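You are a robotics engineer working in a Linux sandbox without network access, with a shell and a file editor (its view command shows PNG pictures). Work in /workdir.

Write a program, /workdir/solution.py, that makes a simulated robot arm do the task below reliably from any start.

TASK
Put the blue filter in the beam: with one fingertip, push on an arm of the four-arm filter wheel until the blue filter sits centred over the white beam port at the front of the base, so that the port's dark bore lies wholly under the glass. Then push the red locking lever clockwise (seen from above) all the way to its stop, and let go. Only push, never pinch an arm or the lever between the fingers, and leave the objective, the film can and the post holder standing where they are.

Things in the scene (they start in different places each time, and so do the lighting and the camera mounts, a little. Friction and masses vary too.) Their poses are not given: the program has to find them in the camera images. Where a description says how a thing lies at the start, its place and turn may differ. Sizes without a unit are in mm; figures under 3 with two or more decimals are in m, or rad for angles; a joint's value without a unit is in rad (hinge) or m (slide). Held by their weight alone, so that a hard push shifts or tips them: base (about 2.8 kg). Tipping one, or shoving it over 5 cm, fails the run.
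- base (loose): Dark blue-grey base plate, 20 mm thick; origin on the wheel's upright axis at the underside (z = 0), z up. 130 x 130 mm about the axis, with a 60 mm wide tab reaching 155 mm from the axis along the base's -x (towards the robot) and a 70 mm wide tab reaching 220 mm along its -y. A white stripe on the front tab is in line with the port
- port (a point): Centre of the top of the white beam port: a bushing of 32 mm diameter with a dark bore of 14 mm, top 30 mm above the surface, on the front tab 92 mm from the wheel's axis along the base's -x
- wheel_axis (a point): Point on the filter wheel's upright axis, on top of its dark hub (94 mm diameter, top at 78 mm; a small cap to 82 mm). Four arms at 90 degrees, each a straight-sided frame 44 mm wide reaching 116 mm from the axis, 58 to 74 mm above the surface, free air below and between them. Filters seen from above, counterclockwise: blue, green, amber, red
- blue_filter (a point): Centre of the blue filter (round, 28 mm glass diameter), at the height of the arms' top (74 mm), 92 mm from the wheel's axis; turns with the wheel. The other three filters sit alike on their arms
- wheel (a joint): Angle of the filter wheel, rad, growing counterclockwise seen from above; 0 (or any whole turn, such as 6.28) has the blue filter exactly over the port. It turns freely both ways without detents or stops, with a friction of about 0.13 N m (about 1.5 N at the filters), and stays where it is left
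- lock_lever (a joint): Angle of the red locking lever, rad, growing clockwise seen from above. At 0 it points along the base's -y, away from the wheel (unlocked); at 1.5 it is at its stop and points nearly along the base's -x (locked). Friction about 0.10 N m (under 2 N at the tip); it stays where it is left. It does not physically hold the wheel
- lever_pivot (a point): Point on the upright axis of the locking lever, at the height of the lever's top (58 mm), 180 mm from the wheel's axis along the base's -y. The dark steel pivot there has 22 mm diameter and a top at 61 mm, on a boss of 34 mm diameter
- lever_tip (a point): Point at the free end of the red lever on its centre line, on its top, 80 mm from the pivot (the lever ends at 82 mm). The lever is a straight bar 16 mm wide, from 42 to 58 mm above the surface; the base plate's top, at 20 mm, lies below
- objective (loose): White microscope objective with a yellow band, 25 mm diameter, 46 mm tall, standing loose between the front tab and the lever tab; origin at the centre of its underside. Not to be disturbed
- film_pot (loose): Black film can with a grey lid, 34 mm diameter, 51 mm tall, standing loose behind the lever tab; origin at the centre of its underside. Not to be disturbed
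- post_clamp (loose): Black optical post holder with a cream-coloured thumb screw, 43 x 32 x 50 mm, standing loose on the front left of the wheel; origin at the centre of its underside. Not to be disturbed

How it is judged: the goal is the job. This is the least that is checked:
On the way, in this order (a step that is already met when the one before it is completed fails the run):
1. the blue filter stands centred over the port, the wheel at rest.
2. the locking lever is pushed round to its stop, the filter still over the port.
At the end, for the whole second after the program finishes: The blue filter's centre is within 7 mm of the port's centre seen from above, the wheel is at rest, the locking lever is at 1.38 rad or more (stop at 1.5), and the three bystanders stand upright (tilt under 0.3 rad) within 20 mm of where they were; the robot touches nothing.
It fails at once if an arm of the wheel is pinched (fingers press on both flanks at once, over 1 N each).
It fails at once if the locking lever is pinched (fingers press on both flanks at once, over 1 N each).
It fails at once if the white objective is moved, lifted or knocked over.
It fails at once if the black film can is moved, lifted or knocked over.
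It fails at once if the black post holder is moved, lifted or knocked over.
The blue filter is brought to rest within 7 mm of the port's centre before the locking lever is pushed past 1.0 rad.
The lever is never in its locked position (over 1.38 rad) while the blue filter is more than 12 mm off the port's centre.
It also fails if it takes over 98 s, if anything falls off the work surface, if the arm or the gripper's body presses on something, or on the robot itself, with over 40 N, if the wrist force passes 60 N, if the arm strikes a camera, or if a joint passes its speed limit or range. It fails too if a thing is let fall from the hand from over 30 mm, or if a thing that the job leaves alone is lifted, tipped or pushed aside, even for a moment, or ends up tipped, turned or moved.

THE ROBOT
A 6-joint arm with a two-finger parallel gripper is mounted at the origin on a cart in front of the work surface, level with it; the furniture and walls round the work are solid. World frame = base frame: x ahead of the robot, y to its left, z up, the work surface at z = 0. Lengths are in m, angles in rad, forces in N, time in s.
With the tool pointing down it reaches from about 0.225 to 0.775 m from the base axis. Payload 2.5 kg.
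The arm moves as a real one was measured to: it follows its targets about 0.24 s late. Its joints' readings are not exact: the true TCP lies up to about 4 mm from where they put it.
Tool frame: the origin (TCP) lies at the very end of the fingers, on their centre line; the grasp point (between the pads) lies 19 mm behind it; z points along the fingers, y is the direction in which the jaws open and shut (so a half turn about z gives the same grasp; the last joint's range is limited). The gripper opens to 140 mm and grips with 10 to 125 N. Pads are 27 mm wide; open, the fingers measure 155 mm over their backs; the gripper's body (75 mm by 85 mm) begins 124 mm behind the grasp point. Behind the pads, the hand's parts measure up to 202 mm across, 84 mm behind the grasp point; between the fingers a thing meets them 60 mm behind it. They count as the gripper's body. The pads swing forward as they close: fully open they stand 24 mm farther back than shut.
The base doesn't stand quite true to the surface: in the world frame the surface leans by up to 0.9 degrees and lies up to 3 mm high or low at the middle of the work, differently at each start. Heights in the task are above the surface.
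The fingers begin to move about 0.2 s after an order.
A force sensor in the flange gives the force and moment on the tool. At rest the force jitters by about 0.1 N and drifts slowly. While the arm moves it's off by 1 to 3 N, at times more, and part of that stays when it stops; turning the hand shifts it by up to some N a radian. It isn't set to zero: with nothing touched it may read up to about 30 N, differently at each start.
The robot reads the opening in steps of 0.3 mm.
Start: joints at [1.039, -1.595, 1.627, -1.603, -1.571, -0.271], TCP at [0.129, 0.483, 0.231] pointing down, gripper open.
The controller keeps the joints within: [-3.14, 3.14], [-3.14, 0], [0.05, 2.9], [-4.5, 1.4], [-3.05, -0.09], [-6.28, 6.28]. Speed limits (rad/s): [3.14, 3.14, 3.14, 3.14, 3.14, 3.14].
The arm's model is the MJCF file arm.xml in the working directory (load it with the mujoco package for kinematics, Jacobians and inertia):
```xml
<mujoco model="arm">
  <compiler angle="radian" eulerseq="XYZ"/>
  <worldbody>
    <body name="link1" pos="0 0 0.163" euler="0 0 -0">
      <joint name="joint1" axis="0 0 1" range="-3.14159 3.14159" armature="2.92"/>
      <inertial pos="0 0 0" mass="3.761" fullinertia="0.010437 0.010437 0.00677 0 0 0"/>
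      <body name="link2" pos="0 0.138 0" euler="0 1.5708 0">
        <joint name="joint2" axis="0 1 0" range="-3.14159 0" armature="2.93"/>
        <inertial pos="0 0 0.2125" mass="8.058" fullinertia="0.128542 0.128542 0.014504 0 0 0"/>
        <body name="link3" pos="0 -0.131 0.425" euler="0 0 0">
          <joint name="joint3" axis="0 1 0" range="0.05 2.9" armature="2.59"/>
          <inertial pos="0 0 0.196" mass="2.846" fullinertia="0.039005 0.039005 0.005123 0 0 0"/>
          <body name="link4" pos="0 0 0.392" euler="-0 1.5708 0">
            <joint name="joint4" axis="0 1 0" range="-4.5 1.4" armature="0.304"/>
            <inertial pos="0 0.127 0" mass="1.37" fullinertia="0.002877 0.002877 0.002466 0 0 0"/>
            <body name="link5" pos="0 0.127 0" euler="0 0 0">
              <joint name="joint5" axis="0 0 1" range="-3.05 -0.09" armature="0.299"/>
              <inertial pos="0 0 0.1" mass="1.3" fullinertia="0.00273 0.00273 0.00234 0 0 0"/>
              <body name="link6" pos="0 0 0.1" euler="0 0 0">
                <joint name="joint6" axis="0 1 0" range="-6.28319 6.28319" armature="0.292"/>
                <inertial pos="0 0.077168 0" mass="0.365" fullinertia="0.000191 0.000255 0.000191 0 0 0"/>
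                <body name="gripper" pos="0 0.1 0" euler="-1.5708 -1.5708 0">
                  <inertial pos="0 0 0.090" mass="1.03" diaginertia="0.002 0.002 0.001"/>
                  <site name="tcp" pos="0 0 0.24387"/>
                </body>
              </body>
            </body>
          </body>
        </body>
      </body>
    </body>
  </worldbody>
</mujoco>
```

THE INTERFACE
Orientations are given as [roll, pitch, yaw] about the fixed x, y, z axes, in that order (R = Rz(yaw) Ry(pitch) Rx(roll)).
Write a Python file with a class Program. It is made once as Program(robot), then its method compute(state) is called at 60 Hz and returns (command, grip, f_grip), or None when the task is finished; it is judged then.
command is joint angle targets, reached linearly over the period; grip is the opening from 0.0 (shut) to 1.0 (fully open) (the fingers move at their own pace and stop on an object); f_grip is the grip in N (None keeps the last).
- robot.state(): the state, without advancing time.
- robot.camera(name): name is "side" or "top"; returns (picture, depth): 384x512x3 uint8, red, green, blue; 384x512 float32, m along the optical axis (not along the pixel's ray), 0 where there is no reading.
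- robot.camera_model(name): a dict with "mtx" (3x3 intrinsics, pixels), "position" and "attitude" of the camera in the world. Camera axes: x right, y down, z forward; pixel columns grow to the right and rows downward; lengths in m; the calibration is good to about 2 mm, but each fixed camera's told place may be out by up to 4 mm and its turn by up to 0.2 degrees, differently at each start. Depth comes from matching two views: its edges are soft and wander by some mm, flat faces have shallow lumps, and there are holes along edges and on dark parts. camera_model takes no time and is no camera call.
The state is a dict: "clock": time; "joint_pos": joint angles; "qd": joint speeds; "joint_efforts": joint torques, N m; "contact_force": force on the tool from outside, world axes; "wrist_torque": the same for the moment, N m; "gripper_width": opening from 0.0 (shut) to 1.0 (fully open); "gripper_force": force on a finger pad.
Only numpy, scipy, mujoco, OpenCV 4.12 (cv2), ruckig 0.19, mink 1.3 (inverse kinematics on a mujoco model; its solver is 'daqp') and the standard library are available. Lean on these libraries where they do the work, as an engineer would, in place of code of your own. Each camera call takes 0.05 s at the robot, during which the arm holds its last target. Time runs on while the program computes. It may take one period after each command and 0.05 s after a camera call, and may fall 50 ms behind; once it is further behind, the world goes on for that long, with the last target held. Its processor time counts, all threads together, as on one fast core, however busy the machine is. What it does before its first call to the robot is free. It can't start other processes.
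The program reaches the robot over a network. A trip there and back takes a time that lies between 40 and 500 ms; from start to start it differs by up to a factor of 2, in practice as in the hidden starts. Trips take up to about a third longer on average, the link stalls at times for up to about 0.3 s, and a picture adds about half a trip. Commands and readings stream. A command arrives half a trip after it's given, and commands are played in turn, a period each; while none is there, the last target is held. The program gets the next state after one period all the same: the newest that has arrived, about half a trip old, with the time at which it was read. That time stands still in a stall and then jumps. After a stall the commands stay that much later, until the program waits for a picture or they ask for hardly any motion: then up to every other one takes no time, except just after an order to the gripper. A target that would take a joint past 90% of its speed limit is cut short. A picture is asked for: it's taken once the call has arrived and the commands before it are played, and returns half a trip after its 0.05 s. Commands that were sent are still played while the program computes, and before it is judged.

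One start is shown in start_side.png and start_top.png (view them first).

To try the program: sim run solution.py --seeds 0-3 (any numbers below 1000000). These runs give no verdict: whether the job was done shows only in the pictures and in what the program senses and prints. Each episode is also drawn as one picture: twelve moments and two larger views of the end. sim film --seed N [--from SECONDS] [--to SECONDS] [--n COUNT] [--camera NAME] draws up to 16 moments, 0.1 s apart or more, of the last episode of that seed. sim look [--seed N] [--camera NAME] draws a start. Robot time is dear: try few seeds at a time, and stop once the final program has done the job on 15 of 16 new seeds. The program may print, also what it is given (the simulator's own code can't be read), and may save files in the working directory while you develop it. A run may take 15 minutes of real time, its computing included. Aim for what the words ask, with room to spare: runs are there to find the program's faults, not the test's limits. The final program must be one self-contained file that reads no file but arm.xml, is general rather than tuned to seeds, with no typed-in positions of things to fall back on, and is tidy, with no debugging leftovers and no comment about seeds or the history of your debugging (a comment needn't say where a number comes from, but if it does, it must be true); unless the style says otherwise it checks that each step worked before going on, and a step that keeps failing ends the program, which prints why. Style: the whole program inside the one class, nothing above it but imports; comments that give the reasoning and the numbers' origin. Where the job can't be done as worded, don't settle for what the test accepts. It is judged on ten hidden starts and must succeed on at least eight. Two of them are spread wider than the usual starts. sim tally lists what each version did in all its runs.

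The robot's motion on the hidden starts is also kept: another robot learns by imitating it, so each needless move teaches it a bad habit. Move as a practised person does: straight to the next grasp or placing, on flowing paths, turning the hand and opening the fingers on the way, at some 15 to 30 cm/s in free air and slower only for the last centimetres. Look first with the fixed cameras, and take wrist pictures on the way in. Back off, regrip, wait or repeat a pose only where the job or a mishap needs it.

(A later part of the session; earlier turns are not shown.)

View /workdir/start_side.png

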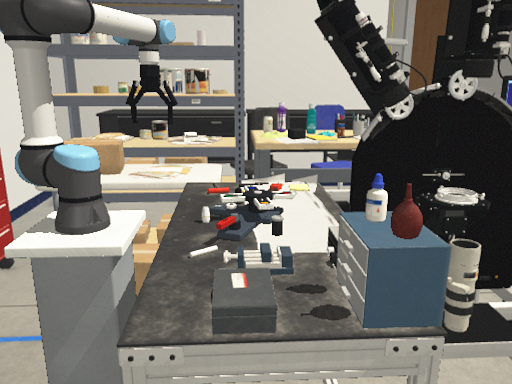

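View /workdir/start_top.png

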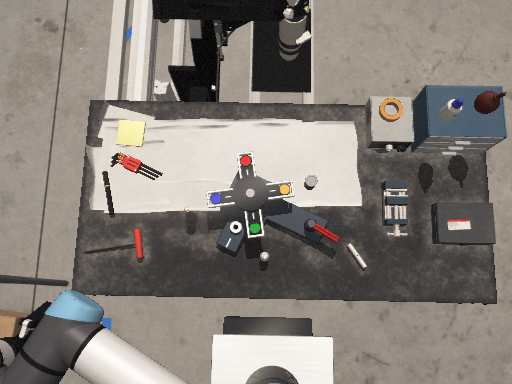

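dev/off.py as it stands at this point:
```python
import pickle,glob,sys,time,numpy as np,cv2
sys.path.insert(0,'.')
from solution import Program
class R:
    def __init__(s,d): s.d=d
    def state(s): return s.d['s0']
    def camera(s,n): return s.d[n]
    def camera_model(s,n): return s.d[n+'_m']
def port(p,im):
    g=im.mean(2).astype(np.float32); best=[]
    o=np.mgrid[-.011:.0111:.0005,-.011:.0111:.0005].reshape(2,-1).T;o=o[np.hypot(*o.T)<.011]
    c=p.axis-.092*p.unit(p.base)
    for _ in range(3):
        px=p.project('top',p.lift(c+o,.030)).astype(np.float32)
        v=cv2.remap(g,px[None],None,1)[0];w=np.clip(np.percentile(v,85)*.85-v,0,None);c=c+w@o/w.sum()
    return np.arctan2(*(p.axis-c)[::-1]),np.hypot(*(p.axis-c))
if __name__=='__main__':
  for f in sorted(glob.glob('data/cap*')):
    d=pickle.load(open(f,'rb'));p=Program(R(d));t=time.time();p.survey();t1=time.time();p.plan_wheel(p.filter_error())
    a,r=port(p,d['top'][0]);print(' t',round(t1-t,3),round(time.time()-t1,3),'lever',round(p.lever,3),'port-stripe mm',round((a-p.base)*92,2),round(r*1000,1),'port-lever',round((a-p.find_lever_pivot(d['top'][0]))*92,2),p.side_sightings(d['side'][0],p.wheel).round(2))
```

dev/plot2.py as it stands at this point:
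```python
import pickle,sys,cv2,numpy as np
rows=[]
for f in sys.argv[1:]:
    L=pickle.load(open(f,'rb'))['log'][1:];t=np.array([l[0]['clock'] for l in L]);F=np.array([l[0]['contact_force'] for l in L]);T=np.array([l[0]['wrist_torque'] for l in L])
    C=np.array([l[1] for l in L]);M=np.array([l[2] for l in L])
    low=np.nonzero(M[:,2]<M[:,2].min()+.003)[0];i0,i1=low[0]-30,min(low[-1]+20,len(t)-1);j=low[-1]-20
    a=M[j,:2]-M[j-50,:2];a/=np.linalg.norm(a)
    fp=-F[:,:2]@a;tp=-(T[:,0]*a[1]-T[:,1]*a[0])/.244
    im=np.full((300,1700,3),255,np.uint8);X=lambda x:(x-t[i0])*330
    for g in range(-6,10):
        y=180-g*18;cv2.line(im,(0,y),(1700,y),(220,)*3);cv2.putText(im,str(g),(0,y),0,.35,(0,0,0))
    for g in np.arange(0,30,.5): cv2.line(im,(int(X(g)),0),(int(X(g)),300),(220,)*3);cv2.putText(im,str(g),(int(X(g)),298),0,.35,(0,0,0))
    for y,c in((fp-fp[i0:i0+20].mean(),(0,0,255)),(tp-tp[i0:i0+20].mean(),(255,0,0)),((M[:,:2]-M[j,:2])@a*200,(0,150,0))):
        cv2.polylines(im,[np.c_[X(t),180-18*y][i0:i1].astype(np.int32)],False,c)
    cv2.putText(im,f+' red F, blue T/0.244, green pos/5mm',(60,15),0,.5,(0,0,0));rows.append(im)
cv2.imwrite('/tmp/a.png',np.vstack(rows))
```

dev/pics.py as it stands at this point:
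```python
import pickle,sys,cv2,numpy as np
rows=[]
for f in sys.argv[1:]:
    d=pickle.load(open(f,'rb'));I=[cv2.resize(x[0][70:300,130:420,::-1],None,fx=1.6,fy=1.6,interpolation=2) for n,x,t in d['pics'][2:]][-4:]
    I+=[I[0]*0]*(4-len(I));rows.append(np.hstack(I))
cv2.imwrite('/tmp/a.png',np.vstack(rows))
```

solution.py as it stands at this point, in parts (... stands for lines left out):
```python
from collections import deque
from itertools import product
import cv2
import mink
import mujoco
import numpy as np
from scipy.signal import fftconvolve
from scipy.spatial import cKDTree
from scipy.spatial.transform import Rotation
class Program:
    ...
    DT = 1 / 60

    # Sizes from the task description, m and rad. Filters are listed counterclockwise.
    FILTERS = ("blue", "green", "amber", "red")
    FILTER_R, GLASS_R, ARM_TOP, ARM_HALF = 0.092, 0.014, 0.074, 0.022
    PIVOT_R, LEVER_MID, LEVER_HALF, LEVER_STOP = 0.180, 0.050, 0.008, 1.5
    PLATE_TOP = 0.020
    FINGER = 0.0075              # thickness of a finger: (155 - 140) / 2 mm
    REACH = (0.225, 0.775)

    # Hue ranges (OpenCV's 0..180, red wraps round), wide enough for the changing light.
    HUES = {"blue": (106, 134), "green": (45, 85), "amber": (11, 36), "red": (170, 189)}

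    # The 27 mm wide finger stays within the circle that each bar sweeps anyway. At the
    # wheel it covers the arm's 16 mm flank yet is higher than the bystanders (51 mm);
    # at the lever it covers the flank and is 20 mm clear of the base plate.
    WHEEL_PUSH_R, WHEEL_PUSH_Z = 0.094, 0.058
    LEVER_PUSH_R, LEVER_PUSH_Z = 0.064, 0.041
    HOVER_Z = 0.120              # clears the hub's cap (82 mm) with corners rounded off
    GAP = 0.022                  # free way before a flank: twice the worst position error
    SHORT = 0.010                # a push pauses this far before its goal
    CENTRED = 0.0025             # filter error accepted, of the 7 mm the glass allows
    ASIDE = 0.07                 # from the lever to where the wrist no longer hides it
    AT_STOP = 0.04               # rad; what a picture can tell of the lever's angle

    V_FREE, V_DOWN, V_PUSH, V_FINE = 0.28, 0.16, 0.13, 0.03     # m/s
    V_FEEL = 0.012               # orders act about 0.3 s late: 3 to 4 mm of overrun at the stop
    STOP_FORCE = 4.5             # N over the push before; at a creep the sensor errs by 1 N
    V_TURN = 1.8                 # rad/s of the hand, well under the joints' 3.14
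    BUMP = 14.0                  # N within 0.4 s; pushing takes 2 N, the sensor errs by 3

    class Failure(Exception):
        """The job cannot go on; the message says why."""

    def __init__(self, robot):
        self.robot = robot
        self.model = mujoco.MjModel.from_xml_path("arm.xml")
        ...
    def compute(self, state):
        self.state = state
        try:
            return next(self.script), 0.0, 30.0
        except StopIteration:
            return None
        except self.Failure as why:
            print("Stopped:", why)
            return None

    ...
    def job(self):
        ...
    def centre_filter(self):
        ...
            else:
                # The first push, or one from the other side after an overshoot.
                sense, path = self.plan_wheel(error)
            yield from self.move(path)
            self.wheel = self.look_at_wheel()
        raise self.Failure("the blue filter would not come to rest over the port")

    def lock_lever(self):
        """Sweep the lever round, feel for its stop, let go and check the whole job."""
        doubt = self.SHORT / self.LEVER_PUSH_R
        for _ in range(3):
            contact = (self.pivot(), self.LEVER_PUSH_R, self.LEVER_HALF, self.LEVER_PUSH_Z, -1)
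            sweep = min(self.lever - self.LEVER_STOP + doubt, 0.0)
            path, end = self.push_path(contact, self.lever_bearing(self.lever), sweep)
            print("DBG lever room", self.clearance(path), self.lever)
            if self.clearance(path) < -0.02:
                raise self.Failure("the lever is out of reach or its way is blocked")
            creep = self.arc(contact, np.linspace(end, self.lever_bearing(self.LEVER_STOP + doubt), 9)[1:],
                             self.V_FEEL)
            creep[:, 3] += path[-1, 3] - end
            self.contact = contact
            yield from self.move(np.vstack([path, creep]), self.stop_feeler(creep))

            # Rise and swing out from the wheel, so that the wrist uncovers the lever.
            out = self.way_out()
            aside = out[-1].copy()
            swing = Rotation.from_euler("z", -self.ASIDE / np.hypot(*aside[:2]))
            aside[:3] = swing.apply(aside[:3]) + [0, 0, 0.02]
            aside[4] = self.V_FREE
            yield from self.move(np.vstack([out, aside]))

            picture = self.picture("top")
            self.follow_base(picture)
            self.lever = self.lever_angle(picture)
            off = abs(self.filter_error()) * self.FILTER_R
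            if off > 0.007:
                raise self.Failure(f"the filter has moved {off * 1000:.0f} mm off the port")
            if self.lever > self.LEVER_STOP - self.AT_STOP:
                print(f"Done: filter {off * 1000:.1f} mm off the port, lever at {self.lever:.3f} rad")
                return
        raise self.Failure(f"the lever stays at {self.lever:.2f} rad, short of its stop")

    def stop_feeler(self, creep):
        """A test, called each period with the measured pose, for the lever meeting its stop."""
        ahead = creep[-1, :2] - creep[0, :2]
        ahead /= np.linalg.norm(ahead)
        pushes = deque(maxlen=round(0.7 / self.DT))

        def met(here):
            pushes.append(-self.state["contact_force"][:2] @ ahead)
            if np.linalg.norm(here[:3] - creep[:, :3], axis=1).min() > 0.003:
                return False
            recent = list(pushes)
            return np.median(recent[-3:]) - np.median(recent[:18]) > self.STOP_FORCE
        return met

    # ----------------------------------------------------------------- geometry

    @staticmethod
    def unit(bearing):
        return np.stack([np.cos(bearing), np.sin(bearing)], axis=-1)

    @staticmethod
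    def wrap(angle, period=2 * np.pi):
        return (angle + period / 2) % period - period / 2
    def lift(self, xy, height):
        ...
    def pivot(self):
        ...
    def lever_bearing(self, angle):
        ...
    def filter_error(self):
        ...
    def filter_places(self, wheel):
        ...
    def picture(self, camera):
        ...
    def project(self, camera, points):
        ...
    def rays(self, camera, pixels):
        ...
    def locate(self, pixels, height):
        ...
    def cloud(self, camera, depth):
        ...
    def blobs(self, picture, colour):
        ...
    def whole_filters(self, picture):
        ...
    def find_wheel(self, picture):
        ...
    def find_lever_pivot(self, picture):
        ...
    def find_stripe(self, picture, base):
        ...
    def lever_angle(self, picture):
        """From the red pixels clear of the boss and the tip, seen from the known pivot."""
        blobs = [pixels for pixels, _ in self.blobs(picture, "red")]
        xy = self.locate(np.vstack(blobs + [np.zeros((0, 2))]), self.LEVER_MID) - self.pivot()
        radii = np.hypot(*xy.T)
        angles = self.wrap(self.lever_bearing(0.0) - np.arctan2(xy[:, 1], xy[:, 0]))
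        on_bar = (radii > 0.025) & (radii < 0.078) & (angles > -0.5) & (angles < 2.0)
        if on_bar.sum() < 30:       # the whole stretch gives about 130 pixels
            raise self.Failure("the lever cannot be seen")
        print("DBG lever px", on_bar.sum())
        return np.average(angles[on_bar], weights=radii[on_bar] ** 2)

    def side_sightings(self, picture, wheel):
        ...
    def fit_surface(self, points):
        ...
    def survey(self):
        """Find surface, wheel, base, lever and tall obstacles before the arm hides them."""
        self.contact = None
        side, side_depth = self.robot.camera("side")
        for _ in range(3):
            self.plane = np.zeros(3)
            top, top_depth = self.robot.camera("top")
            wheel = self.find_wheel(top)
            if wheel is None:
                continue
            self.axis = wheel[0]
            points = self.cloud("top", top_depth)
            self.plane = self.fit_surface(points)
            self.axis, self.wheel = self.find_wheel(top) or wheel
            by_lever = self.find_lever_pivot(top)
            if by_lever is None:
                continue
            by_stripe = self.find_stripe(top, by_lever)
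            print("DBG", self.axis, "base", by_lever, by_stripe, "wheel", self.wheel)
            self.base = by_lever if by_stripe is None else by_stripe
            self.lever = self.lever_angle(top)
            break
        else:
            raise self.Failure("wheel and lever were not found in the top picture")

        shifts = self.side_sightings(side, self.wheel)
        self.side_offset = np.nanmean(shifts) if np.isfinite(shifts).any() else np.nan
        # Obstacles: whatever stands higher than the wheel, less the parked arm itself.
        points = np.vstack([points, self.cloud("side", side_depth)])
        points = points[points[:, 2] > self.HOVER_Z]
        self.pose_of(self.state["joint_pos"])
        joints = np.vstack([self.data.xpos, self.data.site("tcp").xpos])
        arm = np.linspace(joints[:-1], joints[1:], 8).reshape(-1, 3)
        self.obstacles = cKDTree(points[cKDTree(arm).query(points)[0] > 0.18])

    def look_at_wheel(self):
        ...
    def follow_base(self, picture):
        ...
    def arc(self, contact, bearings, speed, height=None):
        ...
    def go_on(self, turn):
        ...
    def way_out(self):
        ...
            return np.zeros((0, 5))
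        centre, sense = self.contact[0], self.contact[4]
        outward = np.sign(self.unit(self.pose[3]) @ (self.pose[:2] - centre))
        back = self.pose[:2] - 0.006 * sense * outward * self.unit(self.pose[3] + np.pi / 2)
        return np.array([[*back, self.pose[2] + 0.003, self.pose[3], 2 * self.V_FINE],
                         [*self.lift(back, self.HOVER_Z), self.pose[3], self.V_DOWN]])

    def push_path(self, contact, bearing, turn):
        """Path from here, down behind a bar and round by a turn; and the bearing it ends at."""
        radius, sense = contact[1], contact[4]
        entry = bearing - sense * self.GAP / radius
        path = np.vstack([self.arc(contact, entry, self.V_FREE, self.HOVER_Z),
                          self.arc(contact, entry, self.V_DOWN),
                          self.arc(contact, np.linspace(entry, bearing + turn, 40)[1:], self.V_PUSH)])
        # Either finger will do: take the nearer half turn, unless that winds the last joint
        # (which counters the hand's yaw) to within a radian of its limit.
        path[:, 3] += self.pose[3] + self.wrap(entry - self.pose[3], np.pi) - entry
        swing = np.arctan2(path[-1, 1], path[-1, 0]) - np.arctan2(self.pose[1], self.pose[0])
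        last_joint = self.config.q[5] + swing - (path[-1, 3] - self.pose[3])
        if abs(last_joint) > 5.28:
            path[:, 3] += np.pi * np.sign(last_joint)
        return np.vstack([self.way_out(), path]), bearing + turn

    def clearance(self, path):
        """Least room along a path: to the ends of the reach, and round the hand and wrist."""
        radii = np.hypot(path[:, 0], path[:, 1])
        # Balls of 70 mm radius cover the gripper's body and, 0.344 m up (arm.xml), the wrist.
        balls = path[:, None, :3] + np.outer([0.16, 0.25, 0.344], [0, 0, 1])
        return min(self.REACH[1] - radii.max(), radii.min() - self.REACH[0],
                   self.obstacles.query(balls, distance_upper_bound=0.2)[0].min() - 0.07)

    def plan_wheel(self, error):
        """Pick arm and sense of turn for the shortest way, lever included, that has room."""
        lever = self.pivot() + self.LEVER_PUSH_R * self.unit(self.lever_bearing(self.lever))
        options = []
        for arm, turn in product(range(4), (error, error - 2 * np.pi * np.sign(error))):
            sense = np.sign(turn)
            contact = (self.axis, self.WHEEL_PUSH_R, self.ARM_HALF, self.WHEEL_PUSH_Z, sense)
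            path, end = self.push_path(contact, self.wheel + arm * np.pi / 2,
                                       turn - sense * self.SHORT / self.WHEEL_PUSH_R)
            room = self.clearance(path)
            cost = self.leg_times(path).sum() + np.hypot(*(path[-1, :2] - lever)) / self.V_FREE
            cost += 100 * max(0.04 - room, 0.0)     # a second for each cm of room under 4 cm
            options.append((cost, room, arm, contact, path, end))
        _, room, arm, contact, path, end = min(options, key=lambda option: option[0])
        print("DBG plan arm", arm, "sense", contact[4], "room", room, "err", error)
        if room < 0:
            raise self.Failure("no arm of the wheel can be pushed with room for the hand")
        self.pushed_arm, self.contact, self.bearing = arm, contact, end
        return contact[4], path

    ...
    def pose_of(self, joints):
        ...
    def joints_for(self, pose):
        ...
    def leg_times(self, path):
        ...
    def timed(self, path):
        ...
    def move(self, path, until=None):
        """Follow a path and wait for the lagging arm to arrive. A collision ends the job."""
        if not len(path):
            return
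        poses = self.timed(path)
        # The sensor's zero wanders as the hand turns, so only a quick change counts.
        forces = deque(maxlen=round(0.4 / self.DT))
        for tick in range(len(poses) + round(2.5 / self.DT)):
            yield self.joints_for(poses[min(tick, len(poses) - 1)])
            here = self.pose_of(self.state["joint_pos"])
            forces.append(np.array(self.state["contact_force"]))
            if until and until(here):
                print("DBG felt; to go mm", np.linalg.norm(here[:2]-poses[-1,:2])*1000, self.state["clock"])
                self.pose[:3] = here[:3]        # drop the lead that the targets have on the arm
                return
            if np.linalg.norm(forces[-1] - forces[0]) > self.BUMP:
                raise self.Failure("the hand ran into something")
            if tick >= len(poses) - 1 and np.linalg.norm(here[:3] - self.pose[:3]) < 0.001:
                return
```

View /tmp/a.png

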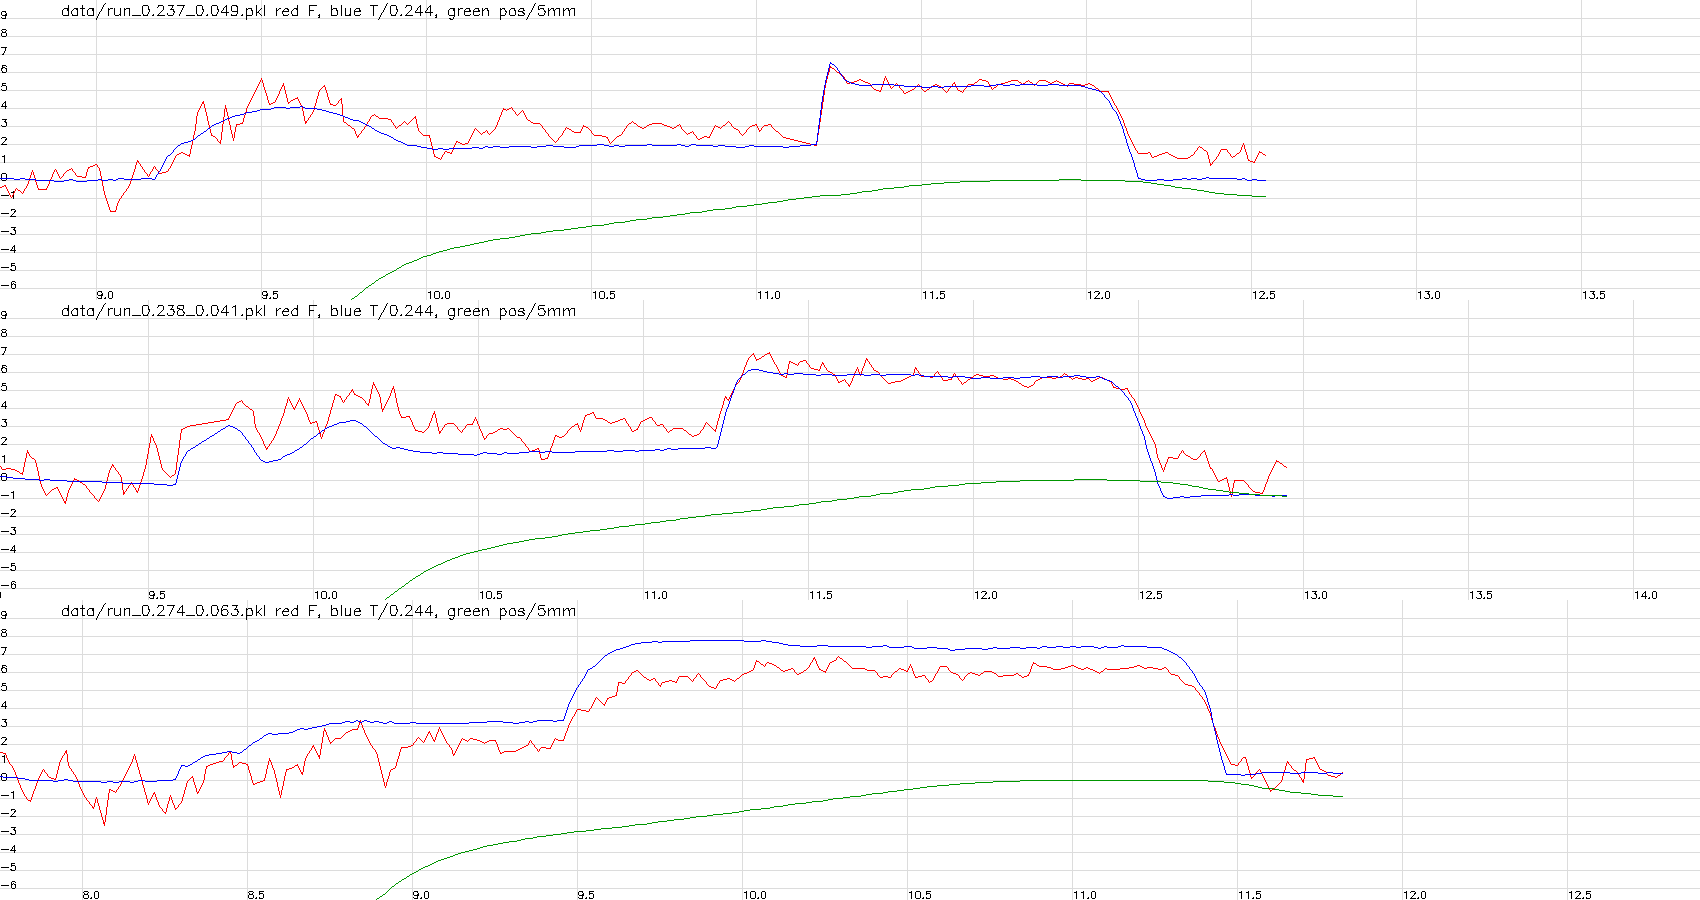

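```bash
cd /workdir; python - <<'E'
s=open('solution.py').read()
def rep(a,b):
    global s
    assert s.count(a)==1,a
    s=s.replace(a,b)
a=s.index('    def lock_lever');b=s.index('    # ----------------------------------------------------------------- geometry')
s=s[:a]+'''    def lock_lever(self):
        """Sweep the lever round, feel for its stop, let go and check the whole job."""
        doubt = self.SHORT / self.LEVER_PUSH_R
        for attempt in range(3):
            contact = (self.pivot(), self.LEVER_PUSH_R, self.LEVER_HALF, self.LEVER_PUSH_Z, -1)
            sweep = min(self.lever - self.LEVER_STOP + doubt, 0.0)
            path, end = self.push_path(contact, self.lever_bearing(self.lever), sweep)
            last = self.lever_bearing(self.LEVER_STOP + doubt)
            creep = self.arc(contact, np.linspace(end, last, 12)[1:], self.V_FEEL)
            creep[:, 3] += path[-1, 3] - end
            path = np.vstack([path, creep])
            print("DBG lever room", self.clearance(path), self.lever)
            if self.clearance(path) < -0.02:
                raise self.Failure("the lever is out of reach or its way is blocked")
            # On a repeat the finger may first meet the lever itself while creeping.
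            rise = self.STOP_FORCE + (1.0 if attempt else 0.0)
            self.contact = contact
            felt = yield from self.move(path, self.stop_feeler(creep, rise))
            yield from self.move(self.way_aside())

            picture = self.picture("top")
            self.follow_base(picture)
            off = abs(self.filter_error()) * self.FILTER_R
            if off > 0.007:
                raise self.Failure(f"the filter has moved {off * 1000:.0f} mm off the port")
            self.lever = self.lever_angle(picture)
            if self.lever is None:
                if not felt:
                    raise self.Failure("the lever's stop was not felt and the lever cannot be seen")
                print(f"Done: filter {off * 1000:.1f} mm off the port, lever hidden but its stop felt")
                return
            if self.lever > self.LEVER_STOP - self.AT_STOP:
                print(f"Done: filter {off * 1000:.1f} mm off the port, lever at {self.lever:.2f} rad")
                return
        raise self.Failure(f"the lever stays at {self.lever:.2f} rad, short of its stop")

    def stop_feeler(self, creep, rise):
        """A test, given the measured pose each period, for the lever meeting its stop.

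        The push is read from the moment at the flange, which in motion is about ten times
        steadier than the force. Its zero drifts, so only a rise within 0.3 s counts.
        """
        ahead = np.r_[creep[-1, :2] - creep[0, :2], 0.0]
        about = np.cross([0, 0, 1], ahead) / np.linalg.norm(ahead)
        pushes = deque(maxlen=round(0.3 / self.DT))

        def met(here):
            pushes.append(self.state["wrist_torque"] @ about / self.TOOL_LENGTH)
            creeping = np.linalg.norm(here[:3] - creep[:, :3], axis=1).min() < 0.003
            return creeping and pushes[-1] - min(pushes) > rise
        return met

'''+s[b:]
rep('''    STOP_FORCE = 4.5             # N over the push before; at a creep the sensor errs by 1 N
''','')
rep('''    V_FEEL = 0.012               # orders act about 0.3 s late: 3 to 4 mm of overrun at the stop
''','''    V_FEEL = 0.012               # orders act some 0.2 s late: 2 to 3 mm of overrun at the stop
''')
rep('''    BUMP = 14.0                  # N within 0.4 s; pushing takes 2 N, the sensor errs by 3
''','''    STOP_FORCE = 1.7             # N; half the rise at which the loose base was seen to slide
    BUMP = 20.0                  # N within 0.3 s; well over a push plus the sensor's errors
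''')
rep('''    REACH = (0.225, 0.775)
''','''    TOOL_LENGTH = 0.244          # flange to TCP, from arm.xml
    REACH = (0.225, 0.775)
''')
rep("ASIDE = 0.07 ","ASIDE = 0.075")
rep('''            raise self.Failure("the lever cannot be seen")
''','''            return None
''')
rep('''"""From the red pixels clear of the boss and the tip, seen from the known pivot."""''','''"""From the red pixels between boss and tip, about the known pivot; None if hidden."""''')
rep('''            self.lever = self.lever_angle(top)
            break
''','''            self.lever = self.lever_angle(top)
            if self.lever is not None:
                break
''')
rep('''    def push_path(''','''    def way_aside(self):
        """The way out, then rightwards as far as there is room, to uncover the lever."""
        out = self.way_out()
        for distance in (self.ASIDE, self.ASIDE / 2):
            swing = Rotation.from_euler("z", -distance / np.hypot(*out[-1, :2]))
            aside = np.r_[swing.apply(out[-1, :3]) + [0, 0, 0.03], out[-1, 3], self.V_FREE]
            if self.clearance(aside[None]) > 0:
                return np.vstack([out, aside])
        return out

    def push_path(''')
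a=s.index('    def clearance');b=s.index('    def plan_wheel')
s=s[:a]+'''    def clearance(self, path):
        """Least room along a path: to the ends of the reach, and round the hand and wrist."""
        corners = np.vstack([self.pose[:3], path[:, :3]])
        along = np.r_[0.0, np.cumsum(np.linalg.norm(np.diff(corners, axis=0), axis=1))]
        steps = np.linspace(0, along[-1], 60)[1:]
        points = np.column_stack([np.interp(steps, along, column) for column in corners.T])
        radii = np.hypot(points[:, 0], points[:, 1])
        # Balls of 70 mm radius cover the shut hand and, 0.344 m up (arm.xml), the wrist.
        # Going by the third nearest point keeps stray depth readings from blocking the way.
        balls = points[:, None] + np.outer([0.07, 0.16, 0.25, 0.344], [0, 0, 1])
        gaps = self.obstacles.query(balls, k=[3], distance_upper_bound=0.15)[0]
        return min(self.REACH[1] - radii.max(), radii.min() - self.REACH[0], gaps.min() - 0.07)

'''+s[b:]
rep('''        """Follow a path and wait for the lagging arm to arrive. A collision ends the job."""
        if not len(path):
            return
''','''        """Follow a path and wait for the lagging arm to arrive. A collision ends the job.

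        Returns whether the test `until` cut the move short.
        """
        if not len(path):
            return False
''')
rep("round(0.4 / self.DT)","round(0.3 / self.DT)")
rep('''on the arm
                return
''','''on the arm
                return True
''')
rep('''< 0.001:
                return
''','''< 0.001:
                break
        return False
''')
open('solution.py','w').write(s)
E
cat > dev/plan.py <<'E'
import sys,io,contextlib;sys.path.insert(0,'dev')
from off import *
rng=np.random.default_rng(0)
for f in sorted(glob.glob('data/run*')):
    L=pickle.load(open(f,'rb'))['log'];F=np.array([l[0]['contact_force'] for l in L]);print('bump max',np.linalg.norm(F[17:]-F[:-17],axis=1).max())
for f in sorted(glob.glob('data/cap*'))[::2]:
  p=Program(R(pickle.load(open(f,'rb'))))
  with contextlib.redirect_stdout(io.StringIO()): p.survey()
  p0=p.pose.copy()
  for x in (.45,.55,.62,.68,.72):
    bad=lng=lb=n=0;rm=[]
    for i in range(100):
        p.axis=np.array([x,rng.uniform(-.05,.22)]);p.base=rng.uniform(-.8,.8);p.wheel=p.base+np.pi+rng.choice([-1,1])*rng.uniform(.7,3.14);p.pose=p0.copy();p.lever=rng.uniform(0,.3)
        if np.hypot(*(p.pivot()+.08*p.unit(p.lever_bearing(p.lever))))>.775: continue
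        n+=1;e=p.filter_error()
        try:
            with contextlib.redirect_stdout(io.StringIO()): s,path=p.plan_wheel(e)
        except p.Failure: bad+=1;continue
        lng+=s*e<0;rm.append(p.clearance(path));p.pose=path[-1,:4]
        pa,_=p.push_path((p.pivot(),.064,.008,.041,-1),p.lever_bearing(p.lever),p.lever-1.6);lb+=p.clearance(pa)<-.02
    print(x,'n',n,'infeasible',bad,'long',lng,'lever blocked',lb,'room',np.round(np.percentile(rm,[0,10,50]),3))
E
python dev/plan.py
```

```text
bump max 6.531674918802604
bump max 10.020065294269854
bump max 9.09726543010847
0.45 n 100 infeasible 0 long 2 lever blocked 0 room [0.08  0.126 0.177]
0.55 n 100 infeasible 0 long 4 lever blocked 0 room [0.073 0.1   0.127]
0.62 n 85 infeasible 0 long 3 lever blocked 0 room [0.037 0.047 0.104]
0.68 n 74 infeasible 0 long 5 lever blocked 2 room [0.012 0.025 0.058]
0.72 n 69 infeasible 7 long 0 lever blocked 2 room [0.    0.008 0.048]
0.45 n 100 infeasible 0 long 2 lever blocked 0 room [0.084 0.127 0.165]
0.55 n 100 infeasible 0 long 1 lever blocked 0 room [0.065 0.073 0.126]
0.62 n 87 infeasible 0 long 6 lever blocked 4 room [0.035 0.041 0.069]
0.68 n 69 infeasible 0 long 1 lever blocked 4 room [0.004 0.03  0.072]
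0.72 n 60 infeasible 8 long 1 lever blocked 2 room [0.    0.006 0.04 ]
0.45 n 100 infeasible 0 long 2 lever blocked 0 room [0.078 0.127 0.162]
0.55 n 100 infeasible 0 long 1 lever blocked 0 room [0.061 0.078 0.126]
0.62 n 92 infeasible 0 long 3 lever blocked 0 room [0.033 0.046 0.075]
0.68 n 71 infeasible 0 long 2 lever blocked 2 room [0.007 0.03  0.063]
0.72 n 68 infeasible 6 long 0 lever blocked 3 room [0.002 0.02  0.053]
```

```bash
cd /workdir; rm data/run*; cat solution.py dev/wrap.txt > dev/logged.py; sim run dev/logged.py --seeds 8-11; python dev/plot2.py data/run*; cp /tmp/a.png /tmp/b.png; python dev/pics.py data/run*
```

View /tmp/b.png

View /tmp/a.png

```text
seed 8: ran (12.87 s)
  peaks (forces smoothed over 0.04 s; joint_speed as a share of its limit): {'wrist_N': 6.29, 'joint_speed': 0.58}
  printed:
    DBG [0.49818619 0.16440537] base -0.01950700105746539 -0.0234746926621903 wheel 1.7807273241346275
    DBG lever px 129
    DBG filter error mm 123.04 0.0
    DBG plan arm 1 sense 1.0 room 0.20117962763430594 err 1.3373906367929749
    DBG top turns [12.79 12.88]
    DBG filter error mm 12.83 4.2833
    DBG top turns [-0.42  0.07]
    DBG filter error mm -0.17 5.5333
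    DBG lever room 0.20432649483459 0.12038561389062706
    DBG felt; to go mm 9.068290586663197 9.6083
    DBG axis shift [0.39448951 1.19688034]
    DBG base shift -0.016710976615231396
    DBG lever px 128
    Done: filter 0.4 mm off the port, lever at 1.49 rad
    data/run_0.239_0.070.pkl
seed 9: ran (13.32 s, 0.05 s of it while the program computed)
  peaks (forces smoothed over 0.04 s; joint_speed as a share of its limit): {'wrist_N': 4.9, 'joint_speed': 0.56}
  printed:
    DBG [0.57919186 0.12683712] base 0.19642818080988955 0.1932510936575579 wheel 1.249340719417054
    DBG lever px 129
    DBG filter error mm 191.87 0.0
    DBG plan arm 1 sense 1.0 room 0.21620134108815925 err 2.0855030278302973
    DBG top turns [7.49 7.3  6.78]
    DBG filter error mm 7.19 5.0
    DBG top turns [ 0.19 -0.69]
    DBG filter error mm -0.25 6.0917
    DBG lever room 0.12226611825970557 0.30338841417461854
    DBG felt; to go mm 10.653088868496004 9.9833
    DBG axis shift [0.18289824 1.56056593]
    DBG base shift -0.008227527859521105
    DBG lever px 109
    Done: filter 0.5 mm off the port, lever at 1.49 rad
    data/run_0.243_0.062.pkl
seed 10: ran (15.25 s, 0.05 s of it while the program computed)
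  peaks (forces smoothed over 0.04 s; joint_speed as a share of its limit): {'wrist_N': 5.29, 'joint_speed': 0.6}
  printed:
    DBG [0.62489305 0.04124692] base -0.4560393025197982 -0.46255484431855154 wheel -0.39591464502637264
    DBG lever px 123
    DBG filter error mm 282.9 0.0
    DBG plan arm 1 sense -1.0 room 0.05025121128548882 err 3.0749524542976143
    DBG top turns [-7.33 -7.62 -7.63]
    DBG filter error mm -7.52 6.3917
    DBG top turns [0.11 0.14 0.24]
    DBG filter error mm 0.16 7.575
    DBG lever room 0.15501427674338886 0.013369191385582391
    DBG felt; to go mm 8.238706981459728 11.8083
    DBG axis shift [1.25887433 1.46925685]
    DBG base shift -0.04476688769373005
    DBG lever px 105
    Done: filter 0.5 mm off the port, lever at 1.50 rad
    data/run_0.260_0.050.pkl
seed 11: ran (14.86 s, 0.05 s of it while the program computed)
  peaks (forces smoothed over 0.04 s; joint_speed as a share of its limit): {'wrist_N': 8.0, 'joint_speed': 0.61}
  printed:
    DBG [0.65390256 0.10070034] base -0.6132411179985313 -0.625427318809636 wheel -2.3374175532823447
    DBG lever px 127
    DBG filter error mm -131.52 0.0
    DBG plan arm 3 sense -1.0 room 0.07193304989220994 err -1.4296024191170842
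    DBG top turns [-16.57]
    DBG filter error mm -16.57 4.8583
    DBG top turns [0.54]
    DBG filter error mm 0.54 6.35
    DBG lever room 0.0348670205433282 0.27869347942496026
    DBG felt; to go mm 5.45841564043679 11.375
    DBG axis shift [0.99844391 0.97351303]
    DBG base shift -0.0029385552952950755
    DBG lever px 120
    Done: filter 0.7 mm off the port, lever at 1.52 rad
    data/run_0.227_0.066.pkl
seed 8 drawn, picture: /workdir/pics/film_15_8.png
seed 9 drawn, picture: /workdir/pics/film_15_9.png
seed 10 drawn, picture: /workdir/pics/film_15_10.png
seed 11 drawn, picture: /workdir/pics/film_15_11.png
4 run
```

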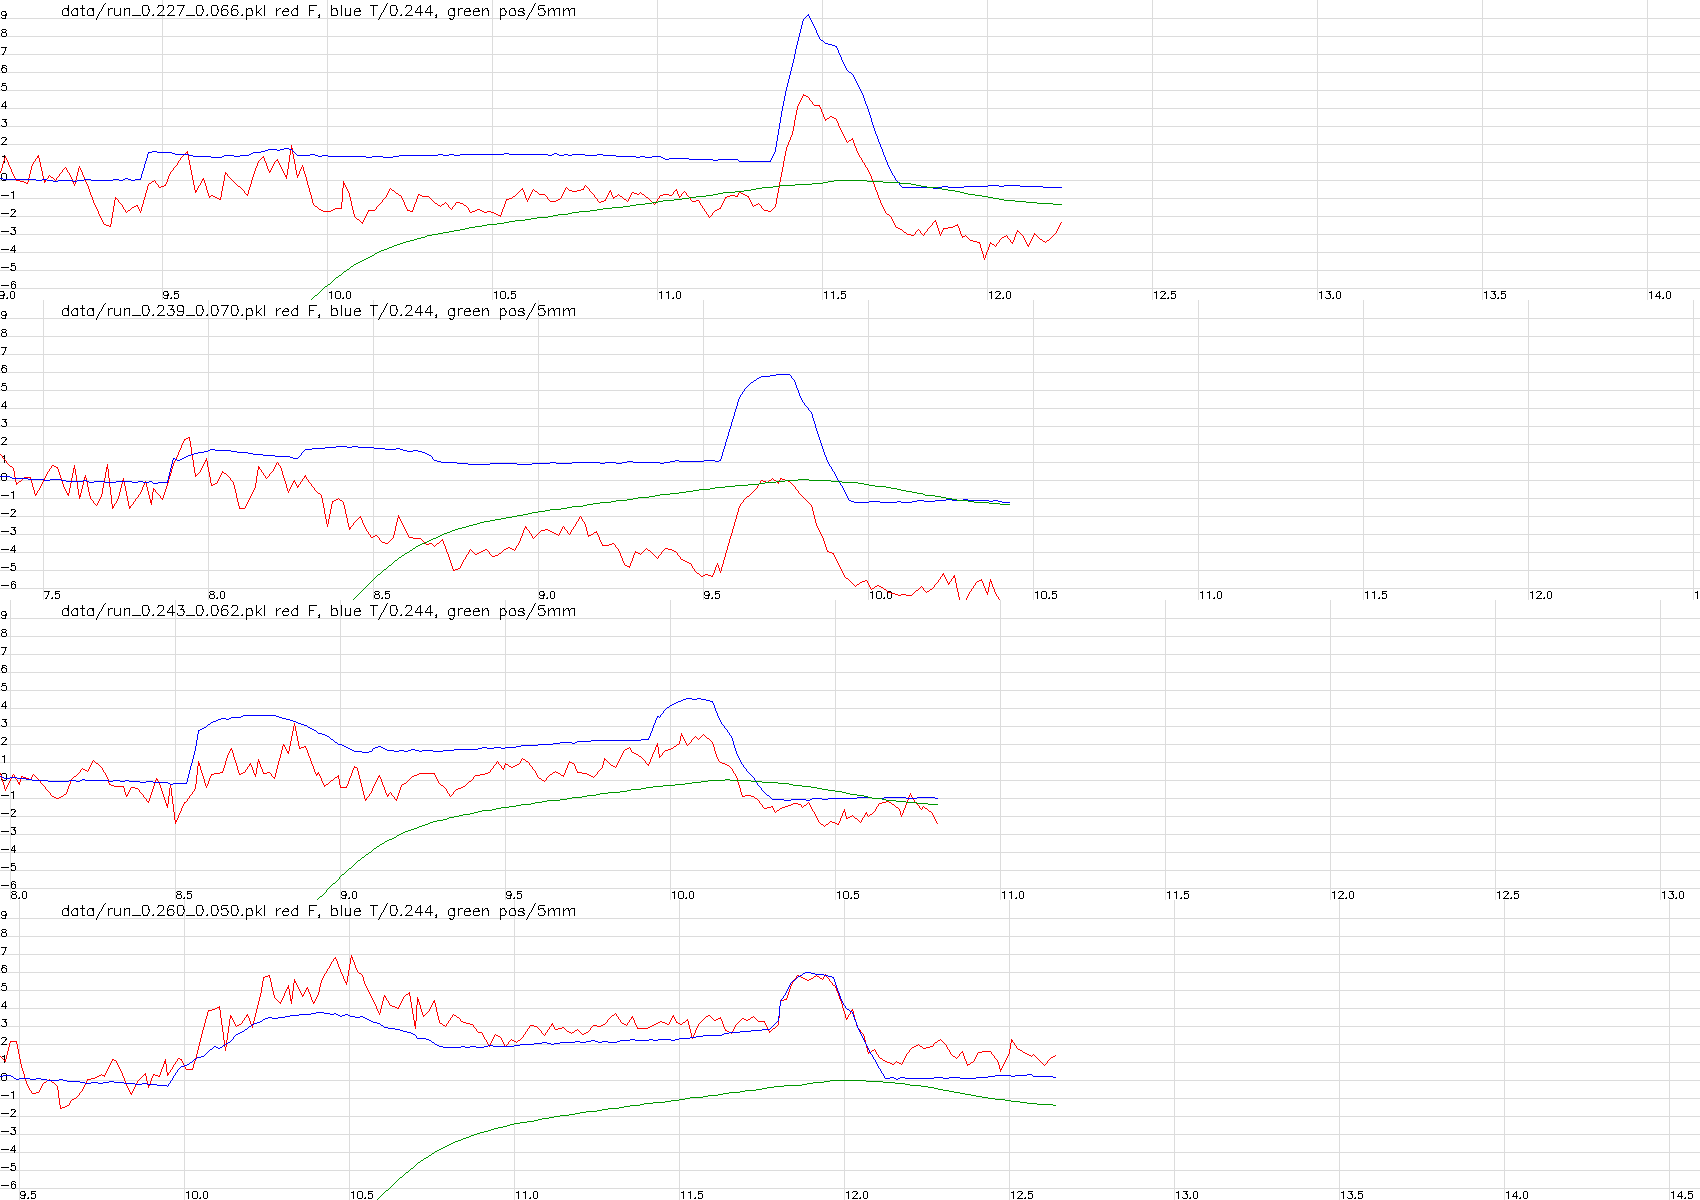

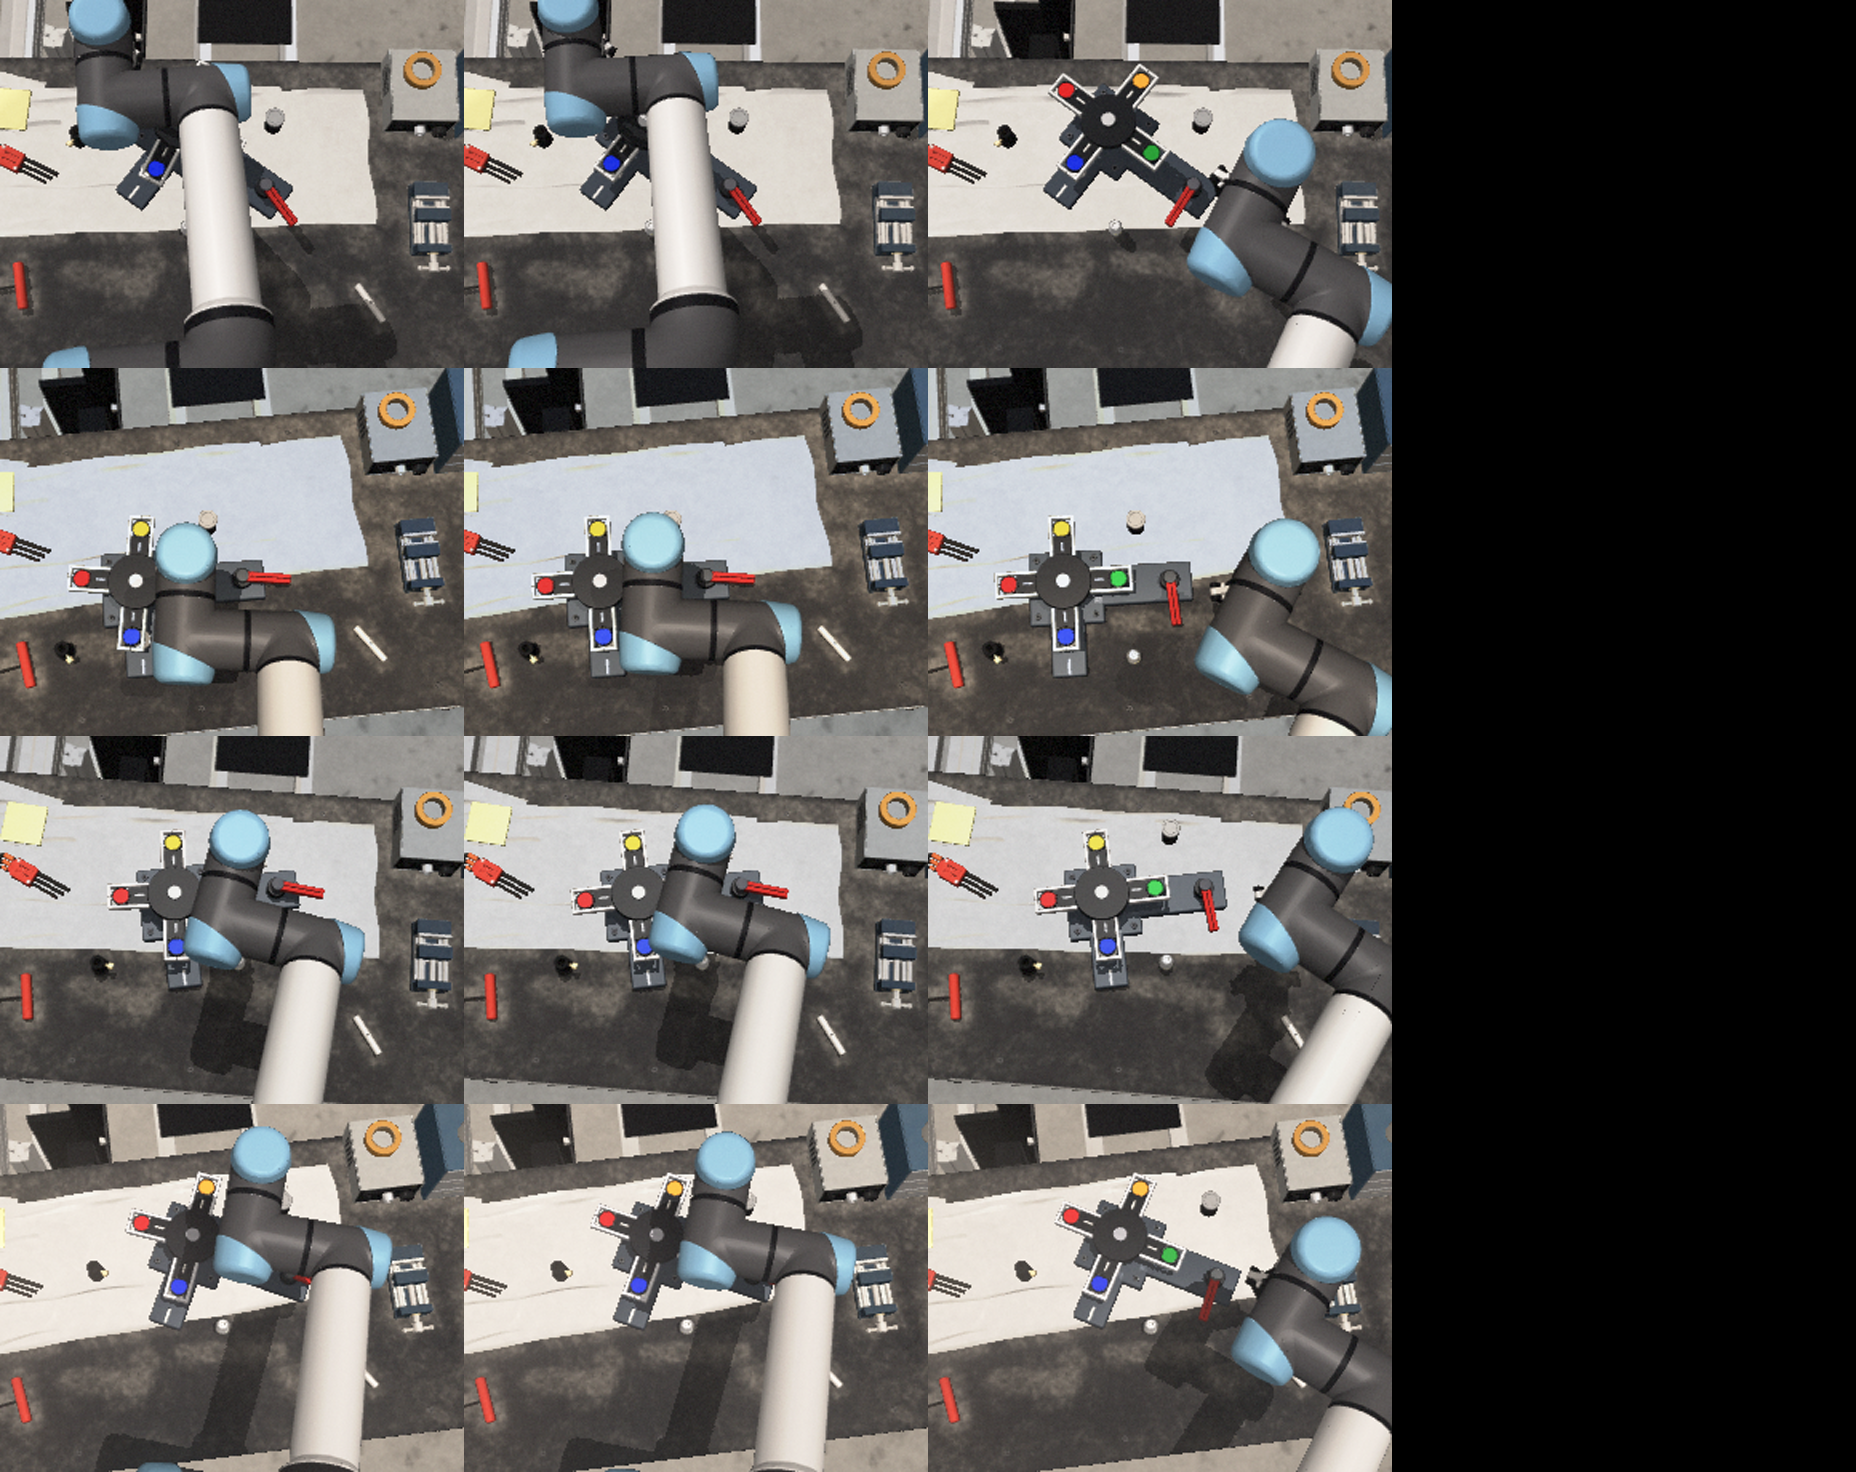

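```bash
cd /workdir; cat > dev/plot3.py <<'E'
import pickle,sys,cv2,numpy as np
rows=[]
for f in sys.argv[1:]:
    L=pickle.load(open(f,'rb'))['log'][1:];t=np.array([l[0]['clock'] for l in L]);T=np.array([l[0]['wrist_torque'] for l in L])
    M=np.array([l[2] for l in L]);y=M[:,3]
    low=np.nonzero(M[:,2]<M[:,2].min()+.003)[0];i0=low[0]-20
    T=T-T[i0];ft=(T[:,0]*np.cos(y)+T[:,1]*np.sin(y))/.244;fr=(-T[:,0]*np.sin(y)+T[:,1]*np.cos(y))/.244
    w=np.array([l[0]['qd'][5]-l[0]['qd'][0] for l in L])
    im=np.full((300,1700,3),255,np.uint8);X=lambda x:(x-2)*150
    for g in range(-8,9):
        yy=150-g*18;cv2.line(im,(0,yy),(1700,yy),(220,)*3);cv2.putText(im,str(g),(0,yy),0,.35,(0,0,0))
    for g in np.arange(0,30,1): cv2.line(im,(int(X(g)),0),(int(X(g)),300),(220,)*3);cv2.putText(im,str(g),(int(X(g)),298),0,.35,(0,0,0))
    for v,c in((ft,(0,0,255)),(fr,(255,0,0)),(w,(0,150,0)),(M[:,2]*50,(0,0,0)),(T[:,2]*50,(200,0,200))):
        cv2.polylines(im,[np.c_[X(t),150-18*v].astype(np.int32)],False,c)
    cv2.putText(im,f+' red tangential, blue radial, green yaw rate, black z, magenta Tz*50',(60,15),0,.5,(0,0,0));rows.append(im)
cv2.imwrite('/tmp/a.png',np.vstack(rows))
E
python dev/plot3.py data/run*
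```

View /tmp/a.png

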